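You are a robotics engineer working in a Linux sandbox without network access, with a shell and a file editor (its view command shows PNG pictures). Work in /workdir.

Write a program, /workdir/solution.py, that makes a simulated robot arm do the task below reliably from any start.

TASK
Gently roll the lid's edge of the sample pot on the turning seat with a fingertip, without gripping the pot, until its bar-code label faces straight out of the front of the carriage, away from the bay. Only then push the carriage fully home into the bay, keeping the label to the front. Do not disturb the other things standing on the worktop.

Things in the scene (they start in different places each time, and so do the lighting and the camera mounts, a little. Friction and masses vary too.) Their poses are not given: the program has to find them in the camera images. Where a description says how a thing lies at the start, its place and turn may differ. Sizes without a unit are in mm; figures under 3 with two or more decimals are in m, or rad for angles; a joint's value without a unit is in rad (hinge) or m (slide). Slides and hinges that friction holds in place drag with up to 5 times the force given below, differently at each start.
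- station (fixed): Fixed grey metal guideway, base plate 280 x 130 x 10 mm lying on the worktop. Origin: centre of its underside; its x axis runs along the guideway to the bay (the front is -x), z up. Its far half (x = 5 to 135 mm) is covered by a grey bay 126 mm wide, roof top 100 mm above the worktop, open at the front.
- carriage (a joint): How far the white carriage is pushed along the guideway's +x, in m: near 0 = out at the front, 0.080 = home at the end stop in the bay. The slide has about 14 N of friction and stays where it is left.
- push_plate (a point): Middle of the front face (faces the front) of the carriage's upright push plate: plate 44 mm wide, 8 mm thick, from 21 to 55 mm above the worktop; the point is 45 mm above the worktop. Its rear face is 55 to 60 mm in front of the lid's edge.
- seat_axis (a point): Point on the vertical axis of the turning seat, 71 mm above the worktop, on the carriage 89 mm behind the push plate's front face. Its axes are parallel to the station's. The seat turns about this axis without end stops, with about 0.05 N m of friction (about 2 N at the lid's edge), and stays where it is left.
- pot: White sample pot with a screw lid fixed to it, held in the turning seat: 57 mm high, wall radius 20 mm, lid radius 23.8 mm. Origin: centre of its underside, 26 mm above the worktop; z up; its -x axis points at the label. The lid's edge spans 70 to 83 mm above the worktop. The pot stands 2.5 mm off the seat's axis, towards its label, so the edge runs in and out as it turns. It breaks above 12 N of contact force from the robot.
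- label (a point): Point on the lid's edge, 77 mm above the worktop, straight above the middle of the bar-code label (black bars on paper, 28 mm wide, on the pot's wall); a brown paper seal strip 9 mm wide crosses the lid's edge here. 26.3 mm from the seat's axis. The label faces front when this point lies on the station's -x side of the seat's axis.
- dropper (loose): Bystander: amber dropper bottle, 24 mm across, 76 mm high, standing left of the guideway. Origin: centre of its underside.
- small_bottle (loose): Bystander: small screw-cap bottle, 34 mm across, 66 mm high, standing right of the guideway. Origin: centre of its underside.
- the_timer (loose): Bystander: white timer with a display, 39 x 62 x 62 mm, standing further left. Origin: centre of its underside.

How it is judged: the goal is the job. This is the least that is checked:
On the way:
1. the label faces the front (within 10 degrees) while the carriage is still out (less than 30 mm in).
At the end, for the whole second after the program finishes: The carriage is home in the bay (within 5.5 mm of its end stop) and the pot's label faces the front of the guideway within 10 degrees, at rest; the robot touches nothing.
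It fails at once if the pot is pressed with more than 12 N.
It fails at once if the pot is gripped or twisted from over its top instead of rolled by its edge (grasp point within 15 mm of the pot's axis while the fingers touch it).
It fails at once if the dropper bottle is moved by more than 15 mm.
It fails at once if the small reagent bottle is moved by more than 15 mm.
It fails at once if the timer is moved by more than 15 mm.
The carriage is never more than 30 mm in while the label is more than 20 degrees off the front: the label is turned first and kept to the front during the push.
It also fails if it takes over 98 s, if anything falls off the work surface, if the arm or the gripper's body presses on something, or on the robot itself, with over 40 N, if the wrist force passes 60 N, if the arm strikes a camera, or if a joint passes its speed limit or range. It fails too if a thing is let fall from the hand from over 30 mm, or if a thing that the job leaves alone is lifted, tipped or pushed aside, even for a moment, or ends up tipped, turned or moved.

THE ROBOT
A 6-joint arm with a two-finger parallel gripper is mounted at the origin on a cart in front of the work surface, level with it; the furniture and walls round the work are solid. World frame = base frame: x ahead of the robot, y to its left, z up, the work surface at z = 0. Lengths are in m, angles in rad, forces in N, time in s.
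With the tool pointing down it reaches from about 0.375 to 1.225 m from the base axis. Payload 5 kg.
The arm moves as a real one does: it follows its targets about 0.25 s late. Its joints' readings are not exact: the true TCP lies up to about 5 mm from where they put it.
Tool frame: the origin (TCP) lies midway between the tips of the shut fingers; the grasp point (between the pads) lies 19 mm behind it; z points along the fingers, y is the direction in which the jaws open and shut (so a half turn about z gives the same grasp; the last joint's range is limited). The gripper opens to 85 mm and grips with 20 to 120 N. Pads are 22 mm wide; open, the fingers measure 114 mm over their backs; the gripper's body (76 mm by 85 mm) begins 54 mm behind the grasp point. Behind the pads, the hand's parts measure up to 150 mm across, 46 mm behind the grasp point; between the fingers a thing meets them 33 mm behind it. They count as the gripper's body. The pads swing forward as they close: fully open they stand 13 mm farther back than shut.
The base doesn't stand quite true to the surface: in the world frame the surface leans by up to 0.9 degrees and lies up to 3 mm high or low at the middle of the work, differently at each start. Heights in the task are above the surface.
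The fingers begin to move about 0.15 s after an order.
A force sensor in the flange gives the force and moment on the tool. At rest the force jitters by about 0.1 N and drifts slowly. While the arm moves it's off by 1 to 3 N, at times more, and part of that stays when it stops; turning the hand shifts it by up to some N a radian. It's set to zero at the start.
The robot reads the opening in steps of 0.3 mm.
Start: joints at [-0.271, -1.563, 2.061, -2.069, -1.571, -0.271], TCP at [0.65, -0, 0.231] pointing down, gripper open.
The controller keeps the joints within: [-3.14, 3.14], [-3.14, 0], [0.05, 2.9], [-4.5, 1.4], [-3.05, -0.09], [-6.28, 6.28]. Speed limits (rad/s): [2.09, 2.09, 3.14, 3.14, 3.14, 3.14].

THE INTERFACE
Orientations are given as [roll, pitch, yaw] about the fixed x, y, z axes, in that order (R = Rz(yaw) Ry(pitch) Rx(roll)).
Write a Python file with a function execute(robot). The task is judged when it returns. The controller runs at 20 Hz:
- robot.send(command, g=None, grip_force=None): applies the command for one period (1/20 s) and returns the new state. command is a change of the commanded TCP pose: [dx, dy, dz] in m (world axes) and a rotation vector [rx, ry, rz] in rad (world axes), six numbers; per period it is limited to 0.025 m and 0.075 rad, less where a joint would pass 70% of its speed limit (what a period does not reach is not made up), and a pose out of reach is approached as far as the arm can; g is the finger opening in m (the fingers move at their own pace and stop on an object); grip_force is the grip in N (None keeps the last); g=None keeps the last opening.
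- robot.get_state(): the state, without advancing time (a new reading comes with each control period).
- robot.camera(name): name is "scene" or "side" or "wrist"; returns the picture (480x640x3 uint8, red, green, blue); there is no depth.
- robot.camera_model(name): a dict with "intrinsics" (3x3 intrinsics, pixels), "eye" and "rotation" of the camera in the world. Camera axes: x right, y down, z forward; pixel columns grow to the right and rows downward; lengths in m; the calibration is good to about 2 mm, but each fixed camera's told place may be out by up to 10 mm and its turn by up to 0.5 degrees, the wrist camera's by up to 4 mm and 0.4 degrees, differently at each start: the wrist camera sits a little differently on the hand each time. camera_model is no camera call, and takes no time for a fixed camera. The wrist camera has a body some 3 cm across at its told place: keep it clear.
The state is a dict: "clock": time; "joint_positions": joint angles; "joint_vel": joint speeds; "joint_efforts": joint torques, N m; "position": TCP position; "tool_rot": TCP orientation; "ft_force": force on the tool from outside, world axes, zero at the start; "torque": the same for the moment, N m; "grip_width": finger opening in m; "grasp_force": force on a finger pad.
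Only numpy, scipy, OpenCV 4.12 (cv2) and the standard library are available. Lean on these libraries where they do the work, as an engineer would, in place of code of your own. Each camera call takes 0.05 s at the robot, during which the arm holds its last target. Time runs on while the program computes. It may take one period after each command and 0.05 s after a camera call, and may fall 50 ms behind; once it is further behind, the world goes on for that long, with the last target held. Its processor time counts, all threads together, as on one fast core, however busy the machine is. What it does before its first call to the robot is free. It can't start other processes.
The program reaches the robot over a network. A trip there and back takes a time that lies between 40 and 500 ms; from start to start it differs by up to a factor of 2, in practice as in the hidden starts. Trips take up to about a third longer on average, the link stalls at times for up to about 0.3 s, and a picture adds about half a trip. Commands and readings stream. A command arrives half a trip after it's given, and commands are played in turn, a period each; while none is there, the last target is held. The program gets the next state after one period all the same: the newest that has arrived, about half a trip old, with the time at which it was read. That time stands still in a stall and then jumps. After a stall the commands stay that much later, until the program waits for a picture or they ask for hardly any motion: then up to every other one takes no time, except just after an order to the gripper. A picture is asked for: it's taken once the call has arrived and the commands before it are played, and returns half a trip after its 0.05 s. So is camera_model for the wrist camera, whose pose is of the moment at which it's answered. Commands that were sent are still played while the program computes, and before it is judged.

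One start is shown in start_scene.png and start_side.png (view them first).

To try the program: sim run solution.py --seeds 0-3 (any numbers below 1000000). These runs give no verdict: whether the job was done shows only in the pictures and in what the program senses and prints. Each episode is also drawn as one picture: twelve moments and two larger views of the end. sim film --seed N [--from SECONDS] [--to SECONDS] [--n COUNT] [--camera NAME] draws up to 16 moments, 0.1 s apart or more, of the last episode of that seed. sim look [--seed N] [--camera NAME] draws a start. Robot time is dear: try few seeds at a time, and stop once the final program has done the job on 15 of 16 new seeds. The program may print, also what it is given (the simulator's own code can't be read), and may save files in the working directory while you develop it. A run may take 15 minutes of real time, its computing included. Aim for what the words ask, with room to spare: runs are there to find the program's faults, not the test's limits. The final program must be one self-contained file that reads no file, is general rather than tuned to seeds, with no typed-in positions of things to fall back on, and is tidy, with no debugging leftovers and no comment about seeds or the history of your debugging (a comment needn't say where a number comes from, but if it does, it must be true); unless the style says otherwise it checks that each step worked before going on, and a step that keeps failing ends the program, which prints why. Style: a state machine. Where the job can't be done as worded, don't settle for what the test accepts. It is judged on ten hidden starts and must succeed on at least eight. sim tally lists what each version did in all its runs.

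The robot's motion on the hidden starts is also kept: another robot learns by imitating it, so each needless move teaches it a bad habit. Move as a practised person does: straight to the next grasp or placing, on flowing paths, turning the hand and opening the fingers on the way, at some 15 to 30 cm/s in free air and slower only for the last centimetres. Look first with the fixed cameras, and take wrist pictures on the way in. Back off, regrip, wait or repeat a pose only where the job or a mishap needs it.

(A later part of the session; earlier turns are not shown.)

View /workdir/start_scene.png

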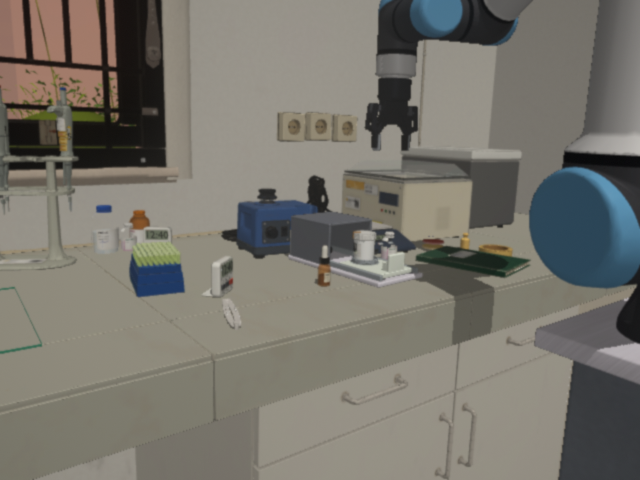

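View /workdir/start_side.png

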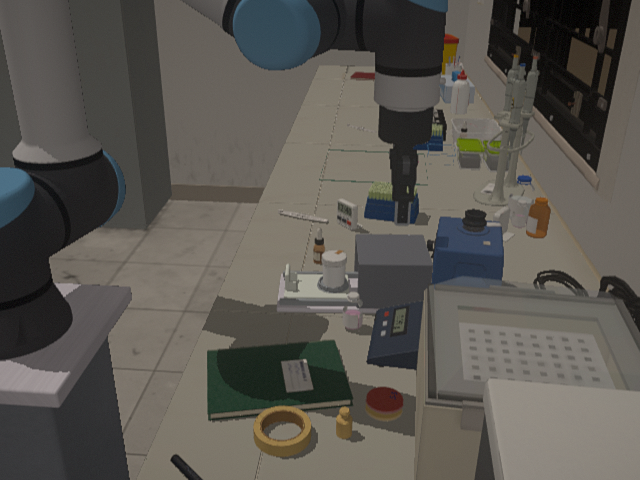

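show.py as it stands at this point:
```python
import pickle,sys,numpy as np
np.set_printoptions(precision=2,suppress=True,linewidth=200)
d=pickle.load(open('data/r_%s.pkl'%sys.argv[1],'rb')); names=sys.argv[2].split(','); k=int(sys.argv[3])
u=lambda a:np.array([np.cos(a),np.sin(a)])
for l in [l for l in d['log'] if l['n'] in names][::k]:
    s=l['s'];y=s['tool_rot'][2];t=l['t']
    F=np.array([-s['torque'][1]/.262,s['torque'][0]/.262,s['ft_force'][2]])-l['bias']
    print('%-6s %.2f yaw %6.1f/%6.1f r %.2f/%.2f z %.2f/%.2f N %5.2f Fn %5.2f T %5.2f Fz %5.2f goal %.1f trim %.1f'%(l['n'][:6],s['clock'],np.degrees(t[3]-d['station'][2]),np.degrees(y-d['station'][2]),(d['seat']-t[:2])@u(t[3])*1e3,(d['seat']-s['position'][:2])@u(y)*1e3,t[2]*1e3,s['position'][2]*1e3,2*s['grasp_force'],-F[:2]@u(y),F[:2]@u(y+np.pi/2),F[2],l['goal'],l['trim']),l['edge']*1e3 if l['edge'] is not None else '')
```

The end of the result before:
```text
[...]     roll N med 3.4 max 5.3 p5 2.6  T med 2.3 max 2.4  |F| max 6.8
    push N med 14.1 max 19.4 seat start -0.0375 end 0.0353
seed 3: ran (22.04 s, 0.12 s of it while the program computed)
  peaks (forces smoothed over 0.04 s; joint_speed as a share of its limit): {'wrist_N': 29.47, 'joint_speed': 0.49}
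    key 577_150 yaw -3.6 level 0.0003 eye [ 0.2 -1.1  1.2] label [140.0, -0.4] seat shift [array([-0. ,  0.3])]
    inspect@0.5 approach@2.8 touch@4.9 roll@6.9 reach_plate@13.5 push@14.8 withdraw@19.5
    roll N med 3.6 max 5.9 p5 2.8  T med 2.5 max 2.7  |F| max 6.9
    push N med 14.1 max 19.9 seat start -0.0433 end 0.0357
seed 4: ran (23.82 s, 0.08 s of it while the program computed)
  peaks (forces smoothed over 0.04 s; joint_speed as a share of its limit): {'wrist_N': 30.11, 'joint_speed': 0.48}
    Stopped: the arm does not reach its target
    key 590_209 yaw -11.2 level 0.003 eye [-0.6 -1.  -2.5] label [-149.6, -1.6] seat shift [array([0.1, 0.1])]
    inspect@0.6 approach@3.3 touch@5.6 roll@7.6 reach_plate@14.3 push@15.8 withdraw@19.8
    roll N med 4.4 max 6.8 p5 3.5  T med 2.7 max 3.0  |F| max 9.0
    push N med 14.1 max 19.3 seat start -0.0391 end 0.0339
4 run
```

```bash
cd /workdir; python3 show.py 562_357 roll 2;python3 show.py 562_357 push,withdraw 3; python3 show.py 590_209 roll 3; python3 show.py 590_209 withdraw 6
```

```text
roll   7.85 yaw   90.0/  90.0 r 35.18/35.55 z 69.22/69.21 N  0.99 Fn  1.08 T  0.12 Fz  0.44 goal 4.0 trim 0.1 [35.59  0.  ]
roll   7.95 yaw   89.9/  90.0 r 35.16/35.47 z 69.22/69.22 N  1.98 Fn  2.06 T  0.21 Fz  0.58 goal 4.0 trim 0.2 [35.58 -0.  ]
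roll   8.04 yaw   89.5/  90.0 r 35.14/35.41 z 69.22/69.21 N  2.65 Fn  2.80 T  0.38 Fz  0.98 goal 4.0 trim 0.3 [35.57  0.  ]
roll   8.14 yaw   88.7/  89.9 r 35.12/35.36 z 69.23/69.22 N  3.10 Fn  3.22 T  0.18 Fz  1.02 goal 4.0 trim 0.4 [35.55  0.  ]
roll   8.23 yaw   87.6/  89.8 r 35.10/35.36 z 69.23/69.23 N  3.29 Fn  3.49 T -0.42 Fz  0.25 goal 4.0 trim 0.4 [35.53  0.  ]
roll   8.34 yaw   86.1/  89.3 r 35.10/35.33 z 69.23/69.26 N  3.26 Fn  3.55 T -2.02 Fz -0.56 goal 4.0 trim 0.5 [35.52  0.01]
roll   8.44 yaw   84.3/  88.5 r 35.07/35.28 z 69.23/69.31 N  3.43 Fn  3.73 T -2.57 Fz -1.36 goal 4.1 trim 0.5 [35.49  0.06]
roll   8.55 yaw   82.2/  87.3 r 35.05/35.31 z 69.22/69.27 N  3.81 Fn  4.13 T -2.66 Fz -0.73 goal 4.2 trim 0.5 [35.48  0.1 ]
roll   8.65 yaw   79.7/  85.9 r 35.05/35.29 z 69.22/69.30 N  4.30 Fn  4.68 T -2.68 Fz -0.92 goal 4.4 trim 0.6 [35.48  0.1 ]
roll   8.74 yaw   76.9/  84.3 r 35.08/35.30 z 69.22/69.29 N  4.82 Fn  5.20 T -2.79 Fz -0.79 goal 4.5 trim 0.6 [35.49 -0.01]
roll   8.84 yaw   74.0/  82.2 r 35.10/35.30 z 69.22/69.29 N  5.40 Fn  5.78 T -2.86 Fz  0.17 goal 4.6 trim 0.5 [35.51 -0.09]
roll   8.94 yaw   71.1/  79.8 r 35.15/35.30 z 69.21/69.33 N  5.93 Fn  6.37 T -2.88 Fz -0.21 goal 4.8 trim 0.5 [35.54 -0.23]
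roll   9.04 yaw   68.3/  77.2 r 35.20/35.34 z 69.22/69.31 N  6.41 Fn  6.84 T -2.98 Fz  0.27 goal 4.9 trim 0.4 [35.57 -0.36]
roll   9.15 yaw   65.5/  74.3 r 35.25/35.31 z 69.22/69.35 N  6.81 Fn  7.29 T -3.03 Fz  1.79 goal 5.0 trim 0.4 [35.61 -0.51]
roll   9.24 yaw   63.2/  71.7 r 35.29/35.37 z 69.22/69.33 N  7.02 Fn  7.47 T -3.06 Fz  1.82 goal 5.1 trim 0.3 [35.66 -0.61]
roll   9.35 yaw   61.1/  68.7 r 35.34/35.41 z 69.23/69.29 N  7.24 Fn  7.70 T -3.08 Fz  2.26 goal 5.2 trim 0.2 [35.71 -0.72]
roll   9.44 yaw   59.1/  66.4 r 35.37/35.41 z 69.23/69.36 N  7.28 Fn  7.75 T -3.09 Fz  2.93 goal 5.3 trim 0.1 [35.75 -0.75]
roll   9.54 yaw   57.1/  64.0 r 35.42/35.48 z 69.24/69.33 N  7.23 Fn  7.65 T -3.11 Fz  2.83 goal 5.4 trim -0.0 [35.79 -0.8 ]
roll   9.65 yaw   54.8/  61.6 r 35.47/35.56 z 69.25/69.31 N  7.18 Fn  7.59 T -3.13 Fz  3.11 goal 5.4 trim -0.1 [35.83 -0.82]
roll   9.74 yaw   52.3/  59.6 r 35.54/35.58 z 69.26/69.30 N  7.08 Fn  7.45 T -3.11 Fz  3.97 goal 5.5 trim -0.2 [35.86 -0.86]
roll   9.84 yaw   49.6/  57.4 r 35.62/35.62 z 69.27/69.33 N  6.95 Fn  7.36 T -3.07 Fz  3.83 goal 5.5 trim -0.3 [35.91 -0.91]
roll   9.94 yaw   46.7/  55.1 r 35.68/35.65 z 69.28/69.32 N  6.81 Fn  7.18 T -3.13 Fz  3.21 goal 5.5 trim -0.3 [35.95 -0.93]
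roll   10.05 yaw   43.8/  52.4 r 35.71/35.69 z 69.29/69.33 N  6.66 Fn  7.04 T -3.12 Fz  4.48 goal 5.6 trim -0.4 [35.98 -0.88]
roll   10.15 yaw   41.0/  49.7 r 35.76/35.76 z 69.31/69.32 N  6.58 Fn  6.96 T -3.08 Fz  4.66 goal 5.6 trim -0.4 [36.02 -0.88]
roll   10.25 yaw   38.1/  47.0 r 35.81/35.78 z 69.32/69.33 N  6.60 Fn  6.95 T -3.13 Fz  4.55 goal 5.6 trim -0.5 [36.06 -0.89]
roll   10.33 yaw   35.2/  44.6 r 35.84/35.79 z 69.33/69.35 N  6.56 Fn  6.90 T -3.12 Fz  4.20 goal 5.6 trim -0.5 [36.1  -0.83]
roll   10.44 yaw   32.4/  41.6 r 35.86/35.83 z 69.35/69.38 N  6.49 Fn  6.85 T -3.15 Fz  5.50 goal 5.6 trim -0.6 [36.12 -0.76]
roll   10.55 yaw   29.5/  38.5 r 35.91/35.87 z 69.36/69.36 N  6.48 Fn  6.78 T -3.12 Fz  4.43 goal 5.6 trim -0.6 [36.17 -0.8 ]
roll   10.65 yaw   26.6/  35.6 r 35.92/35.89 z 69.37/69.39 N  6.52 Fn  6.86 T -3.11 Fz  4.97 goal 5.6 trim -0.7 [36.19 -0.72]
roll   10.74 yaw   23.8/  33.0 r 35.94/35.92 z 69.39/69.39 N  6.46 Fn  6.71 T -3.10 Fz  5.17 goal 5.7 trim -0.7 [36.21 -0.67]
roll   10.85 yaw   20.9/  29.9 r 35.95/35.99 z 69.41/69.37 N  6.42 Fn  6.71 T -3.13 Fz  5.90 goal 5.7 trim -0.8 [36.23 -0.58]
roll   10.93 yaw   18.1/  27.5 r 36.00/35.97 z 69.42/69.38 N  6.40 Fn  6.67 T -3.16 Fz  5.85 goal 5.7 trim -0.8 [36.27 -0.63]
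roll   11.05 yaw   15.2/  24.2 r 36.04/36.04 z 69.44/69.38 N  6.33 Fn  6.57 T -3.21 Fz  6.23 goal 5.7 trim -0.8 [36.3  -0.66]
roll   11.15 yaw   12.3/  21.3 r 36.06/36.08 z 69.46/69.37 N  6.15 Fn  6.38 T -3.16 Fz  5.26 goal 5.7 trim -0.9 [36.33 -0.62]
roll   11.23 yaw    9.5/  18.9 r 36.08/36.04 z 69.48/69.42 N  5.91 Fn  6.15 T -3.13 Fz  5.79 goal 5.7 trim -0.9 [36.35 -0.57]
roll   11.35 yaw    6.6/  15.6 r 36.05/36.10 z 69.49/69.42 N  5.54 Fn  5.74 T -3.04 Fz  5.06 goal 5.7 trim -0.9 [36.36 -0.44]
roll   11.45 yaw    3.7/  12.7 r 36.07/36.14 z 69.51/69.41 N  5.40 Fn  5.60 T -3.07 Fz  4.99 goal 5.7 trim -0.9 [36.37 -0.42]
roll   11.54 yaw    0.9/  10.1 r 36.07/36.16 z 69.52/69.41 N  5.38 Fn  5.53 T -3.02 Fz  5.43 goal 5.7 trim -0.9 [36.38 -0.36]
roll   11.65 yaw   -2.0/   7.0 r 36.07/36.14 z 69.54/69.45 N  4.86 Fn  5.05 T -3.02 Fz  4.05 goal 5.6 trim -0.8 [36.39 -0.31]
roll   11.75 yaw   -4.8/   4.1 r 36.04/36.17 z 69.55/69.41 N  3.27 Fn  3.47 T -2.68 Fz  1.72 goal 5.6 trim -0.8 [36.39 -0.22]
roll   11.84 yaw   -6.9/   1.5 r 35.90/36.17 z 69.55/69.39 N  1.54 Fn  1.67 T -1.58 Fz  0.77 goal 5.4 trim -0.6 [36.34  0.05]
roll   11.94 yaw   -7.9/  -1.3 r 35.74/36.09 z 69.55/69.41 N  1.04 Fn  1.13 T -1.06 Fz  0.17 goal 5.1 trim -0.5 [36.26  0.45]
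roll   12.05 yaw   -8.1/  -4.0 r 35.61/36.03 z 69.55/69.43 N  0.80 Fn  0.89 T -0.87 Fz -0.02 goal 4.9 trim -0.3 [36.15  0.88]
roll   12.14 yaw   -8.1/  -5.6 r 35.51/35.95 z 69.55/69.45 N  0.86 Fn  0.94 T -0.87 Fz -0.37 goal 4.7 trim -0.1 [36.05  1.23]
roll   12.25 yaw   -8.1/  -6.9 r 35.46/35.85 z 69.55/69.44 N  1.14 Fn  1.24 T -1.15 Fz  0.12 goal 4.6 trim 0.1 [35.97  1.41]
roll   12.35 yaw   -8.1/  -7.5 r 35.42/35.79 z 69.55/69.43 N  1.55 Fn  1.66 T -1.50 Fz  0.30 goal 4.5 trim 0.3 [35.93  1.52]
roll   12.45 yaw   -8.3/  -7.8 r 35.38/35.77 z 69.55/69.42 N  2.02 Fn  2.17 T -1.86 Fz  1.05 goal 4.4 trim 0.4 [35.88  1.61]
roll   12.55 yaw   -8.9/  -7.9 r 35.36/35.73 z 69.56/69.38 N  2.47 Fn  2.60 T -2.32 Fz  1.45 goal 4.3 trim 0.5 [35.87  1.63]
roll   12.65 yaw   -9.9/  -8.1 r 35.32/35.66 z 69.56/69.41 N  2.97 Fn  3.13 T -2.73 Fz  2.23 goal 4.4 trim 0.6 [35.86  1.63]
roll   12.75 yaw  -11.1/  -8.5 r 35.25/35.69 z 69.57/69.38 N  3.37 Fn  3.52 T -2.82 Fz  2.34 goal 4.6 trim 0.7 [35.84  1.65]
roll   12.85 yaw  -12.8/  -9.2 r 35.20/35.66 z 69.57/69.38 N  3.80 Fn  3.99 T -2.88 Fz  2.54 goal 4.7 trim 0.8 [35.83  1.65]
roll   12.95 yaw  -14.8/ -10.1 r 35.16/35.65 z 69.58/69.35 N  4.30 Fn  4.50 T -2.98 Fz  3.48 goal 4.8 trim 0.8 [35.81  1.63]
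roll   13.05 yaw  -17.1/ -11.4 r 35.14/35.63 z 69.59/69.35 N  4.82 Fn  5.04 T -3.05 Fz  3.65 goal 4.9 trim 0.8 [35.82  1.52]
roll   13.15 yaw  -19.7/ -13.0 r 35.11/35.56 z 69.60/69.39 N  5.32 Fn  5.48 T -3.07 Fz  4.08 goal 5.1 trim 0.8 [35.8   1.44]
roll   13.23 yaw  -22.6/ -14.5 r 35.07/35.54 z 69.61/69.38 N  5.65 Fn  5.85 T -3.19 Fz  4.14 goal 5.2 trim 0.8 [35.78  1.34]
roll   13.35 yaw  -25.5/ -17.2 r 35.08/35.54 z 69.63/69.38 N  6.07 Fn  6.31 T -3.26 Fz  4.28 goal 5.3 trim 0.8 [35.78  1.1 ]
roll   13.45 yaw  -28.3/ -19.7 r 35.08/35.52 z 69.64/69.39 N  6.38 Fn  6.58 T -3.28 Fz  4.78 goal 5.4 trim 0.8 [35.77  0.92]
roll   13.54 yaw  -31.2/ -22.2 r 35.09/35.48 z 69.65/69.40 N  6.42 Fn  6.66 T -3.22 Fz  4.51 goal 5.5 trim 0.7 [35.76  0.75]
roll   13.65 yaw  -34.1/ -25.2 r 35.08/35.46 z 69.67/69.40 N  6.27 Fn  6.52 T -3.24 Fz  3.83 goal 5.6 trim 0.7 [35.73  0.67]
roll   13.75 yaw  -36.9/ -28.0 r 35.10/35.45 z 69.68/69.42 N  6.06 Fn  6.26 T -3.23 Fz  4.04 goal 5.6 trim 0.6 [35.73  0.53]
roll   13.84 yaw  -39.8/ -30.6 r 35.09/35.45 z 69.69/69.41 N  5.87 Fn  6.13 T -3.19 Fz  2.77 goal 5.7 trim 0.6 [35.71  0.48]
roll   13.94 yaw  -42.7/ -33.4 r 35.10/35.46 z 69.70/69.42 N  5.62 Fn  5.88 T -3.15 Fz  2.94 goal 5.7 trim 0.6 [35.7  0.4]
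roll   14.04 yaw  -45.5/ -36.3 r 35.06/35.41 z 69.71/69.44 N  5.39 Fn  5.60 T -3.16 Fz  3.38 goal 5.7 trim 0.6 [35.68  0.43]
roll   14.14 yaw  -48.4/ -39.2 r 35.05/35.45 z 69.72/69.43 N  5.14 Fn  5.34 T -3.13 Fz  2.69 goal 5.7 trim 0.6 [35.66  0.41]
roll   14.24 yaw  -51.3/ -42.0 r 35.04/35.41 z 69.72/69.44 N  5.03 Fn  5.25 T -3.06 Fz  2.90 goal 5.7 trim 0.7 [35.65  0.38]
roll   14.34 yaw  -54.1/ -44.9 r 35.02/35.39 z 69.73/69.44 N  4.91 Fn  5.12 T -3.06 Fz  2.42 goal 5.7 trim 0.7 [35.63  0.37]
roll   14.45 yaw  -57.0/ -48.0 r 34.98/35.35 z 69.74/69.47 N  4.78 Fn  5.01 T -3.05 Fz  1.38 goal 5.7 trim 0.7 [35.6   0.42]
roll   14.55 yaw  -59.8/ -50.9 r 34.94/35.32 z 69.74/69.49 N  4.71 Fn  4.93 T -2.99 Fz  1.20 goal 5.6 trim 0.8 [35.57  0.46]
roll   14.64 yaw  -62.4/ -53.5 r 34.87/35.28 z 69.75/69.45 N  4.73 Fn  4.94 T -3.07 Fz  1.74 goal 5.6 trim 0.8 [35.54  0.53]
roll   14.75 yaw  -64.7/ -56.6 r 34.82/35.25 z 69.75/69.47 N  4.83 Fn  5.09 T -3.04 Fz  0.62 goal 5.6 trim 0.9 [35.5   0.54]
roll   14.84 yaw  -66.5/ -59.1 r 34.77/35.24 z 69.75/69.45 N  5.01 Fn  5.27 T -3.07 Fz  1.35 goal 5.6 trim 0.9 [35.47  0.59]
roll   14.95 yaw  -68.0/ -61.8 r 34.75/35.17 z 69.76/69.47 N  5.17 Fn  5.42 T -3.07 Fz  0.50 goal 5.6 trim 0.9 [35.45  0.54]
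roll   15.05 yaw  -69.2/ -64.0 r 34.71/35.17 z 69.76/69.45 N  5.25 Fn  5.48 T -3.10 Fz  0.61 goal 5.6 trim 1.0 [35.42  0.57]
roll   15.14 yaw  -70.0/ -65.7 r 34.68/35.16 z 69.76/69.45 N  5.30 Fn  5.58 T -3.10 Fz  0.68 goal 5.6 trim 1.0 [35.39  0.63]
roll   15.24 yaw  -70.3/ -67.3 r 34.67/35.11 z 69.76/69.47 N  5.33 Fn  5.58 T -3.06 Fz -0.10 goal 5.6 trim 1.0 [35.37  0.64]
roll   15.34 yaw  -70.3/ -68.5 r 34.66/35.11 z 69.76/69.48 N  5.37 Fn  5.64 T -3.03 Fz -0.31 goal 5.6 trim 1.0 [35.34  0.68]
roll   15.45 yaw  -70.3/ -69.4 r 34.66/35.06 z 69.76/69.44 N  5.43 Fn  5.72 T -3.03 Fz  0.25 goal 5.6 trim 1.0 [35.34  0.66]
roll   15.53 yaw  -70.3/ -69.7 r 34.65/35.07 z 69.76/69.49 N  5.46 Fn  5.76 T -3.05 Fz -0.07 goal 5.6 trim 1.0 [35.32  0.69]
roll   15.82 yaw  -70.5/ -70.2 r 34.65/35.06 z 69.76/69.49 N  5.55 Fn  5.87 T -3.01 Fz -0.29 goal 5.6 trim 1.0 [35.31  0.69]
roll   15.93 yaw  -71.1/ -70.2 r 34.65/35.08 z 69.76/69.49 N  5.56 Fn  5.87 T -3.01 Fz -0.34 goal 5.6 trim 1.0 [35.31  0.69]
roll   16.03 yaw  -72.1/ -70.4 r 34.64/35.09 z 69.76/69.45 N  5.56 Fn  5.85 T -3.05 Fz -0.12 goal 5.6 trim 1.0 [35.31  0.69]
roll   16.13 yaw  -73.4/ -70.8 r 34.65/35.07 z 69.76/69.46 N  5.55 Fn  5.83 T -3.04 Fz -0.14 goal 5.6 trim 1.0 [35.32  0.68]
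roll   16.23 yaw  -75.0/ -71.4 r 34.65/35.07 z 69.76/69.51 N  5.53 Fn  5.81 T -3.09 Fz  0.04 goal 5.6 trim 1.0 [35.32  0.67]
roll   16.32 yaw  -76.8/ -72.2 r 34.62/35.07 z 69.76/69.49 N  5.52 Fn  5.84 T -3.10 Fz  0.10 goal 5.6 trim 1.0 [35.31  0.69]
roll   16.43 yaw  -78.4/ -73.6 r 34.59/35.03 z 69.76/69.45 N  5.50 Fn  5.77 T -3.11 Fz -0.17 goal 5.6 trim 1.0 [35.3   0.69]
roll   16.52 yaw  -79.5/ -75.0 r 34.56/35.00 z 69.76/69.47 N  5.57 Fn  5.86 T -3.17 Fz -0.77 goal 5.6 trim 1.0 [35.28  0.71]
roll   16.63 yaw  -80.3/ -76.7 r 34.52/34.97 z 69.76/69.45 N  5.70 Fn  6.05 T -3.13 Fz -0.60 goal 5.6 trim 1.0 [35.24  0.76]
roll   16.73 yaw  -80.7/ -78.0 r 34.51/34.94 z 69.75/69.49 N  5.83 Fn  6.11 T -3.13 Fz -0.35 goal 5.6 trim 1.0 [35.23  0.76]
roll   16.83 yaw  -80.7/ -79.1 r 34.51/34.94 z 69.75/69.47 N  5.92 Fn  6.24 T -3.15 Fz -1.15 goal 5.7 trim 1.0 [35.21  0.78]
roll   16.92 yaw  -80.7/ -79.7 r 34.51/34.90 z 69.75/69.46 N  5.92 Fn  6.24 T -3.09 Fz -0.56 goal 5.7 trim 1.0 [35.19  0.78]
roll   17.03 yaw  -80.7/ -80.2 r 34.50/34.89 z 69.75/69.48 N  5.86 Fn  6.22 T -3.10 Fz -0.53 goal 5.6 trim 1.0 [35.17  0.83]
push   19.08 yaw    0.0/  -8.7 r 105.62/107.79 z 39.22/53.95 N  0.00 Fn  0.17 T -0.18 Fz -0.39 goal 5.6 trim 1.0 [35.17  0.83]
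push   19.24 yaw    0.0/  -8.1 r 103.38/106.60 z 39.22/44.88 N  0.00 Fn  0.01 T -0.16 Fz -0.04 goal 5.6 trim 1.0 [35.17  0.83]
push   19.39 yaw    0.0/  -7.9 r 101.12/104.77 z 39.22/41.15 N  0.00 Fn  0.02 T -0.17 Fz -0.41 goal 5.6 trim 1.0 [35.17  0.83]
push   19.53 yaw    0.0/  -7.8 r 98.88/102.79 z 39.22/39.87 N  0.00 Fn  0.05 T -0.11 Fz -0.15 goal 5.6 trim 1.0 [35.17  0.83]
push   19.69 yaw    0.0/  -7.8 r 96.25/100.54 z 39.22/39.35 N  8.16 Fn  8.36 T -0.97 Fz  5.93 goal 5.6 trim 1.0 [35.17  0.83]
push   19.84 yaw    0.0/  -7.7 r 90.62/98.76 z 39.41/39.11 N 14.28 Fn 14.36 T -2.47 Fz 15.37 goal 5.6 trim 1.0 [35.17  0.83]
push   19.98 yaw    0.0/  -7.7 r 81.62/95.67 z 39.63/39.11 N 14.48 Fn 14.62 T -2.45 Fz 14.82 goal 5.6 trim 1.0 [35.17  0.83]
push   20.14 yaw    0.0/  -7.7 r 71.12/89.83 z 39.84/39.15 N 14.77 Fn 15.11 T -2.25 Fz 12.57 goal 5.6 trim 1.0 [35.17  0.83]
push   20.28 yaw    0.0/  -7.7 r 60.62/82.29 z 40.01/39.15 N 14.92 Fn 15.39 T -1.83 Fz  9.14 goal 5.6 trim 1.0 [35.17  0.83]
push   20.43 yaw    0.0/  -7.7 r 50.61/72.95 z 40.14/39.19 N 14.99 Fn 15.68 T -1.35 Fz  5.48 goal 5.6 trim 1.0 [35.17  0.83]
push   20.59 yaw    0.0/  -7.7 r 43.08/62.61 z 40.21/39.18 N 14.95 Fn 15.79 T -0.78 Fz  3.56 goal 5.6 trim 1.0 [35.17  0.83]
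push   20.73 yaw    0.0/  -7.7 r 37.59/54.02 z 40.26/39.18 N 14.80 Fn 15.81 T -0.32 Fz  1.77 goal 5.6 trim 1.0 [35.17  0.83]
push   20.88 yaw    0.0/  -7.7 r 33.59/46.52 z 40.28/39.17 N 14.62 Fn 15.76 T  0.07 Fz -0.14 goal 5.6 trim 1.0 [35.17  0.83]
push   21.03 yaw    0.0/  -7.7 r 30.67/40.74 z 40.27/39.17 N 14.47 Fn 15.65 T  0.42 Fz -0.95 goal 5.6 trim 1.0 [35.17  0.83]
push   21.19 yaw    0.0/  -7.7 r 28.54/36.22 z 40.25/39.16 N 14.33 Fn 15.58 T  0.63 Fz -1.37 goal 5.6 trim 1.0 [35.17  0.83]
push   21.33 yaw    0.0/  -7.7 r 26.99/33.26 z 40.23/39.10 N 14.25 Fn 15.50 T  0.75 Fz -1.20 goal 5.6 trim 1.0 [35.17  0.83]
push   21.48 yaw    0.0/  -7.7 r 25.86/30.93 z 40.22/39.07 N 14.19 Fn 15.48 T  0.82 Fz -1.56 goal 5.6 trim 1.0 [35.17  0.83]
push   21.63 yaw    0.0/  -7.7 r 25.04/29.21 z 40.20/39.07 N 14.14 Fn 15.45 T  0.93 Fz -1.12 goal 5.6 trim 1.0 [35.17  0.83]
push   21.79 yaw    0.0/  -7.7 r 24.44/27.85 z 40.18/39.09 N 14.10 Fn 15.44 T  0.87 Fz -1.34 goal 5.6 trim 1.0 [35.17  0.83]
push   21.93 yaw    0.0/  -7.7 r 23.98/27.00 z 40.17/39.07 N 14.07 Fn 15.34 T  0.93 Fz -1.34 goal 5.6 trim 1.0 [35.17  0.83]
push   22.08 yaw    0.0/  -7.7 r 23.53/26.32 z 40.15/39.04 N 14.06 Fn 15.40 T  0.92 Fz -1.20 goal 5.6 trim 1.0 [35.17  0.83]
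push   22.24 yaw    0.0/  -7.7 r 23.08/25.79 z 40.13/38.99 N 14.05 Fn 15.34 T  0.97 Fz -0.91 goal 5.6 trim 1.0 [35.17  0.83]
push   22.38 yaw    0.0/  -7.7 r 22.63/25.30 z 40.12/39.04 N 14.05 Fn 15.33 T  0.95 Fz -0.67 goal 5.6 trim 1.0 [35.17  0.83]
push   22.53 yaw    0.0/  -7.7 r 22.18/24.87 z 40.11/38.99 N 14.04 Fn 15.35 T  0.96 Fz -0.55 goal 5.6 trim 1.0 [35.17  0.83]
withdr 22.69 yaw    0.0/  -7.7 r 22.95/24.59 z 40.28/38.94 N 19.80 Fn 21.11 T  0.05 Fz  4.79 goal 5.6 trim 1.0 [35.17  0.83]
withdr 22.83 yaw    0.0/  -7.7 r 35.01/24.59 z 43.69/38.92 N 20.50 Fn 21.70 T -0.30 Fz  5.56 goal 5.6 trim 1.0 [35.17  0.83]
withdr 22.99 yaw    0.0/  -7.8 r 46.11/26.65 z 58.08/40.97 N  0.00 Fn -0.36 T -0.08 Fz -0.03 goal 5.6 trim 1.0 [35.17  0.83]
withdr 23.12 yaw    0.0/  -7.8 r 50.92/34.16 z 75.53/45.99 N  0.00 Fn -0.01 T -0.15 Fz -1.76 goal 5.6 trim 1.0 [35.17  0.83]
withdr 23.28 yaw    0.0/  -7.8 r 51.88/42.85 z 80.11/58.79 N  0.00 Fn  0.15 T -0.16 Fz  0.32 goal 5.6 trim 1.0 [35.17  0.83]
withdr 23.43 yaw    0.0/  -7.8 r 51.88/47.76 z 80.11/70.86 N  0.00 Fn  0.14 T -0.08 Fz  0.19 goal 5.6 trim 1.0 [35.17  0.83]
withdr 23.59 yaw    0.0/  -7.8 r 51.88/50.14 z 80.11/76.93 N  0.00 Fn  0.07 T -0.12 Fz  0.13 goal 5.6 trim 1.0 [35.17  0.83]
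withdr 23.73 yaw    0.0/  -7.8 r 51.88/50.92 z 80.11/78.85 N  0.00 Fn  0.05 T -0.12 Fz -0.51 goal 5.6 trim 1.0 [35.17  0.83]
withdr 23.89 yaw    0.0/  -7.8 r 51.88/51.25 z 80.11/79.73 N  0.00 Fn  0.04 T -0.10 Fz -0.31 goal 5.6 trim 1.0 [35.17  0.83]
withdr 24.03 yaw    0.0/  -7.8 r 51.88/51.40 z 80.11/79.96 N  0.00 Fn  0.02 T -0.16 Fz -0.42 goal 5.6 trim 1.0 [35.17  0.83]
withdr 24.19 yaw    0.0/  -7.8 r 51.88/51.41 z 80.11/80.03 N  0.00 Fn  0.01 T -0.10 Fz -0.39 goal 5.6 trim 1.0 [35.17  0.83]
withdr 24.33 yaw    0.0/  -7.8 r 51.88/51.42 z 80.11/80.06 N  0.00 Fn -0.02 T -0.09 Fz -0.45 goal 5.6 trim 1.0 [35.17  0.83]
withdr 24.48 yaw    0.0/  -7.8 r 51.88/51.43 z 80.11/80.08 N  0.00 Fn  0.03 T -0.13 Fz -0.47 goal 5.6 trim 1.0 [35.17  0.83]
withdr 24.63 yaw    0.0/  -7.8 r 51.88/51.41 z 80.11/80.08 N  0.00 Fn  0.03 T -0.14 Fz -0.26 goal 5.6 trim 1.0 [35.17  0.83]
withdr 24.78 yaw    0.0/  -7.8 r 51.88/51.44 z 80.11/80.09 N  0.00 Fn  0.04 T -0.13 Fz -0.55 goal 5.6 trim 1.0 [35.17  0.83]
withdr 24.93 yaw    0.0/  -7.8 r 51.88/51.42 z 80.11/80.08 N  0.00 Fn  0.02 T -0.11 Fz -0.49 goal 5.6 trim 1.0 [35.17  0.83]
withdr 25.08 yaw    0.0/  -7.8 r 51.88/51.43 z 80.11/80.08 N  0.00 Fn  0.05 T -0.11 Fz -0.33 goal 5.6 trim 1.0 [35.17  0.83]
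withdr 25.23 yaw    0.0/  -7.8 r 51.88/51.42 z 80.11/80.10 N  0.00 Fn  0.03 T -0.08 Fz -0.64 goal 5.6 trim 1.0 [35.17  0.83]
roll   7.57 yaw   90.0/  90.0 r 35.74/36.09 z 71.02/71.00 N  0.85 Fn  0.95 T  0.08 Fz  0.24 goal 4.0 trim 0.1 [36.15  0.  ]
roll   7.72 yaw   89.7/  90.0 r 35.70/36.00 z 71.02/71.01 N  2.43 Fn  2.55 T  0.26 Fz  0.64 goal 4.0 trim 0.3 [36.13 -0.  ]
roll   7.86 yaw   88.7/  90.0 r 35.68/35.96 z 71.02/70.99 N  3.36 Fn  3.49 T  0.26 Fz  0.88 goal 4.0 trim 0.4 [36.11  0.  ]
roll   8.01 yaw   86.9/  89.7 r 35.67/35.90 z 71.03/71.02 N  3.67 Fn  3.83 T -0.63 Fz  0.58 goal 4.0 trim 0.4 [36.09  0.  ]
roll   8.17 yaw   84.3/  88.8 r 35.65/35.88 z 71.03/71.10 N  3.49 Fn  3.71 T -2.50 Fz -1.05 goal 4.1 trim 0.4 [36.06  0.03]
roll   8.30 yaw   81.0/  87.4 r 35.62/35.87 z 71.02/71.10 N  3.71 Fn  3.93 T -2.53 Fz -0.36 goal 4.3 trim 0.5 [36.04  0.11]
roll   8.45 yaw   76.9/  85.2 r 35.60/35.84 z 71.02/71.08 N  4.07 Fn  4.30 T -2.53 Fz -0.53 goal 4.4 trim 0.5 [36.02  0.16]
roll   8.62 yaw   72.6/  81.9 r 35.54/35.76 z 71.02/71.11 N  4.57 Fn  4.87 T -2.65 Fz  0.06 goal 4.5 trim 0.6 [36.    0.26]
roll   8.74 yaw   68.3/  78.8 r 35.51/35.79 z 71.02/71.07 N  5.01 Fn  5.35 T -2.67 Fz -0.13 goal 4.7 trim 0.5 [35.98  0.24]
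roll   8.91 yaw   64.0/  74.3 r 35.52/35.69 z 71.02/71.09 N  5.83 Fn  6.22 T -2.72 Fz  1.56 goal 4.8 trim 0.5 [35.98  0.17]
roll   9.06 yaw   59.7/  70.1 r 35.49/35.67 z 71.03/71.08 N  6.23 Fn  6.59 T -2.80 Fz  2.45 goal 4.9 trim 0.4 [35.96  0.21]
roll   9.22 yaw   55.4/  65.6 r 35.48/35.64 z 71.04/71.10 N  6.50 Fn  6.89 T -2.84 Fz  3.20 goal 5.0 trim 0.3 [35.95  0.19]
roll   9.37 yaw   51.3/  61.3 r 35.48/35.64 z 71.06/71.06 N  6.75 Fn  7.16 T -2.81 Fz  3.50 goal 5.0 trim 0.2 [35.95  0.15]
roll   9.52 yaw   47.6/  57.0 r 35.45/35.62 z 71.07/71.05 N  6.85 Fn  7.26 T -2.86 Fz  3.83 goal 5.1 trim 0.1 [35.93  0.17]
roll   9.64 yaw   43.8/  53.6 r 35.44/35.59 z 71.09/71.07 N  6.78 Fn  7.16 T -2.87 Fz  4.48 goal 5.2 trim -0.1 [35.91  0.2 ]
roll   9.81 yaw   39.6/  49.2 r 35.47/35.58 z 71.11/71.08 N  6.66 Fn  7.07 T -2.88 Fz  4.27 goal 5.2 trim -0.2 [35.9   0.17]
roll   9.97 yaw   35.3/  45.1 r 35.46/35.59 z 71.13/71.08 N  6.47 Fn  6.82 T -2.82 Fz  4.39 goal 5.2 trim -0.3 [35.89  0.17]
roll   10.11 yaw   31.0/  41.3 r 35.43/35.59 z 71.15/71.07 N  6.23 Fn  6.68 T -2.80 Fz  3.76 goal 5.2 trim -0.4 [35.86  0.24]
roll   10.25 yaw   26.7/  37.3 r 35.45/35.59 z 71.17/71.05 N  6.02 Fn  6.52 T -2.73 Fz  4.15 goal 5.2 trim -0.4 [35.86  0.18]
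roll   10.42 yaw   22.4/  32.6 r 35.45/35.56 z 71.19/71.10 N  5.76 Fn  6.26 T -2.73 Fz  3.83 goal 5.2 trim -0.5 [35.85  0.17]
roll   10.56 yaw   18.1/  28.5 r 35.44/35.57 z 71.20/71.10 N  5.44 Fn  5.90 T -2.68 Fz  3.37 goal 5.1 trim -0.5 [35.84  0.17]
roll   10.71 yaw   13.8/  24.2 r 35.43/35.57 z 71.22/71.11 N  5.11 Fn  5.59 T -2.61 Fz  3.62 goal 5.1 trim -0.6 [35.82  0.17]
roll   10.86 yaw    9.5/  19.9 r 35.40/35.56 z 71.24/71.14 N  4.81 Fn  5.33 T -2.63 Fz  3.59 goal 5.0 trim -0.6 [35.8   0.23]
roll   11.02 yaw    5.2/  15.4 r 35.39/35.53 z 71.25/71.14 N  4.57 Fn  5.10 T -2.61 Fz  3.87 goal 5.0 trim -0.5 [35.78  0.22]
roll   11.17 yaw    0.9/  11.1 r 35.32/35.55 z 71.27/71.12 N  4.39 Fn  4.88 T -2.51 Fz  3.69 goal 5.0 trim -0.5 [35.74  0.34]
roll   11.31 yaw   -3.4/   7.0 r 35.35/35.53 z 71.28/71.11 N  4.38 Fn  4.94 T -2.53 Fz  3.01 goal 4.9 trim -0.4 [35.74  0.19]
roll   11.46 yaw   -7.7/   2.7 r 35.33/35.52 z 71.30/71.12 N  4.31 Fn  4.84 T -2.57 Fz  3.24 goal 4.9 trim -0.4 [35.73  0.2 ]
roll   11.62 yaw  -12.0/  -1.8 r 35.33/35.55 z 71.31/71.11 N  4.03 Fn  4.61 T -2.52 Fz  2.54 goal 4.9 trim -0.4 [35.72  0.16]
roll   11.76 yaw  -16.3/  -5.8 r 35.28/35.50 z 71.32/71.17 N  3.87 Fn  4.49 T -2.54 Fz  2.32 goal 4.9 trim -0.3 [35.69  0.23]
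roll   11.91 yaw  -20.6/ -10.1 r 35.27/35.50 z 71.33/71.13 N  3.70 Fn  4.32 T -2.60 Fz  2.82 goal 4.9 trim -0.2 [35.68  0.19]
roll   12.07 yaw  -24.9/ -14.7 r 35.22/35.48 z 71.35/71.17 N  3.82 Fn  4.47 T -2.61 Fz  2.18 goal 4.9 trim -0.1 [35.65  0.27]
roll   12.22 yaw  -29.2/ -19.0 r 35.24/35.49 z 71.36/71.16 N  3.93 Fn  4.64 T -2.58 Fz  2.21 goal 4.9 trim -0.0 [35.65  0.14]
roll   12.30 yaw  -33.5/ -21.4 r 35.25/35.49 z 71.37/71.13 N  4.02 Fn  4.73 T -2.66 Fz  1.94 goal 4.9 trim 0.0 [35.66  0.07]
roll   12.52 yaw  -37.8/ -27.2 r 35.27/35.47 z 71.37/71.17 N  3.80 Fn  4.48 T -2.57 Fz  1.74 goal 4.9 trim 0.1 [35.67 -0.  ]
roll   12.67 yaw  -42.1/ -30.7 r 35.26/35.52 z 71.38/71.15 N  3.54 Fn  4.25 T -2.64 Fz  1.71 goal 4.9 trim 0.2 [35.67  0.01]
roll   12.82 yaw  -46.4/ -34.5 r 35.23/35.49 z 71.39/71.15 N  3.61 Fn  4.35 T -2.67 Fz  1.45 goal 4.9 trim 0.3 [35.66  0.04]
roll   12.97 yaw  -50.6/ -38.6 r 35.20/35.45 z 71.39/71.16 N  3.70 Fn  4.43 T -2.73 Fz  1.72 goal 5.0 trim 0.4 [35.66  0.04]
roll   13.11 yaw  -54.0/ -42.6 r 35.15/35.47 z 71.40/71.18 N  3.88 Fn  4.65 T -2.71 Fz  0.68 goal 5.0 trim 0.4 [35.65  0.06]
roll   13.27 yaw  -56.7/ -47.1 r 35.12/35.48 z 71.40/71.16 N  4.27 Fn  5.10 T -2.79 Fz  1.74 goal 5.0 trim 0.5 [35.65  0.03]
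roll   13.41 yaw  -58.6/ -50.7 r 35.12/35.44 z 71.41/71.17 N  4.61 Fn  5.51 T -2.89 Fz  0.86 goal 5.1 trim 0.6 [35.66 -0.04]
roll   13.56 yaw  -59.6/ -54.0 r 35.09/35.41 z 71.42/71.17 N  4.82 Fn  5.63 T -2.86 Fz  0.54 goal 5.1 trim 0.6 [35.66 -0.02]
roll   13.70 yaw  -59.6/ -56.4 r 35.07/35.47 z 71.42/71.18 N  4.80 Fn  5.62 T -2.88 Fz  0.36 goal 5.2 trim 0.6 [35.66 -0.  ]
roll   13.87 yaw  -59.6/ -58.3 r 35.08/35.46 z 71.42/71.17 N  4.87 Fn  5.74 T -2.89 Fz -0.15 goal 5.2 trim 0.7 [35.67 -0.04]
roll   14.02 yaw  -59.6/ -59.1 r 35.06/35.42 z 71.42/71.20 N  4.88 Fn  5.75 T -2.86 Fz  0.74 goal 5.2 trim 0.7 [35.65 -0.01]
withdr 19.84 yaw    0.0/  -4.2 r 25.05/26.91 z 42.00/40.90 N 21.48 Fn 23.71 T  6.49 Fz  6.75 goal 5.2 trim 0.7 [35.65 -0.01]
withdr 20.15 yaw    0.0/  -4.2 r 48.21/27.63 z 59.80/41.67 N  0.04 Fn  0.27 T  0.03 Fz -0.39 goal 5.2 trim 0.7 [35.65 -0.01]
withdr 20.45 yaw    0.0/  -4.3 r 53.98/43.22 z 81.83/56.67 N  0.00 Fn  0.56 T  0.12 Fz -0.20 goal 5.2 trim 0.7 [35.65 -0.01]
withdr 20.74 yaw    0.0/  -4.3 r 53.98/51.94 z 81.83/77.06 N  0.00 Fn  0.54 T  0.13 Fz -0.12 goal 5.2 trim 0.7 [35.65 -0.01]
withdr 21.05 yaw    0.0/  -4.3 r 53.98/53.65 z 81.83/81.29 N  0.00 Fn  0.49 T  0.09 Fz -0.33 goal 5.2 trim 0.7 [35.65 -0.01]
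withdr 21.35 yaw    0.0/  -4.3 r 53.98/53.84 z 81.83/81.75 N  0.00 Fn  0.51 T  0.07 Fz -0.38 goal 5.2 trim 0.7 [35.65 -0.01]
withdr 21.65 yaw    0.0/  -4.3 r 53.98/53.82 z 81.83/81.81 N  0.00 Fn  0.52 T  0.13 Fz -0.22 goal 5.2 trim 0.7 [35.65 -0.01]
withdr 21.95 yaw    0.0/  -4.3 r 53.98/53.87 z 81.83/81.80 N  0.00 Fn  0.52 T  0.12 Fz -0.16 goal 5.2 trim 0.7 [35.65 -0.01]
withdr 22.24 yaw    0.0/  -4.3 r 53.98/53.85 z 81.83/81.81 N  0.00 Fn  0.53 T  0.13 Fz -0.26 goal 5.2 trim 0.7 [35.65 -0.01]
```

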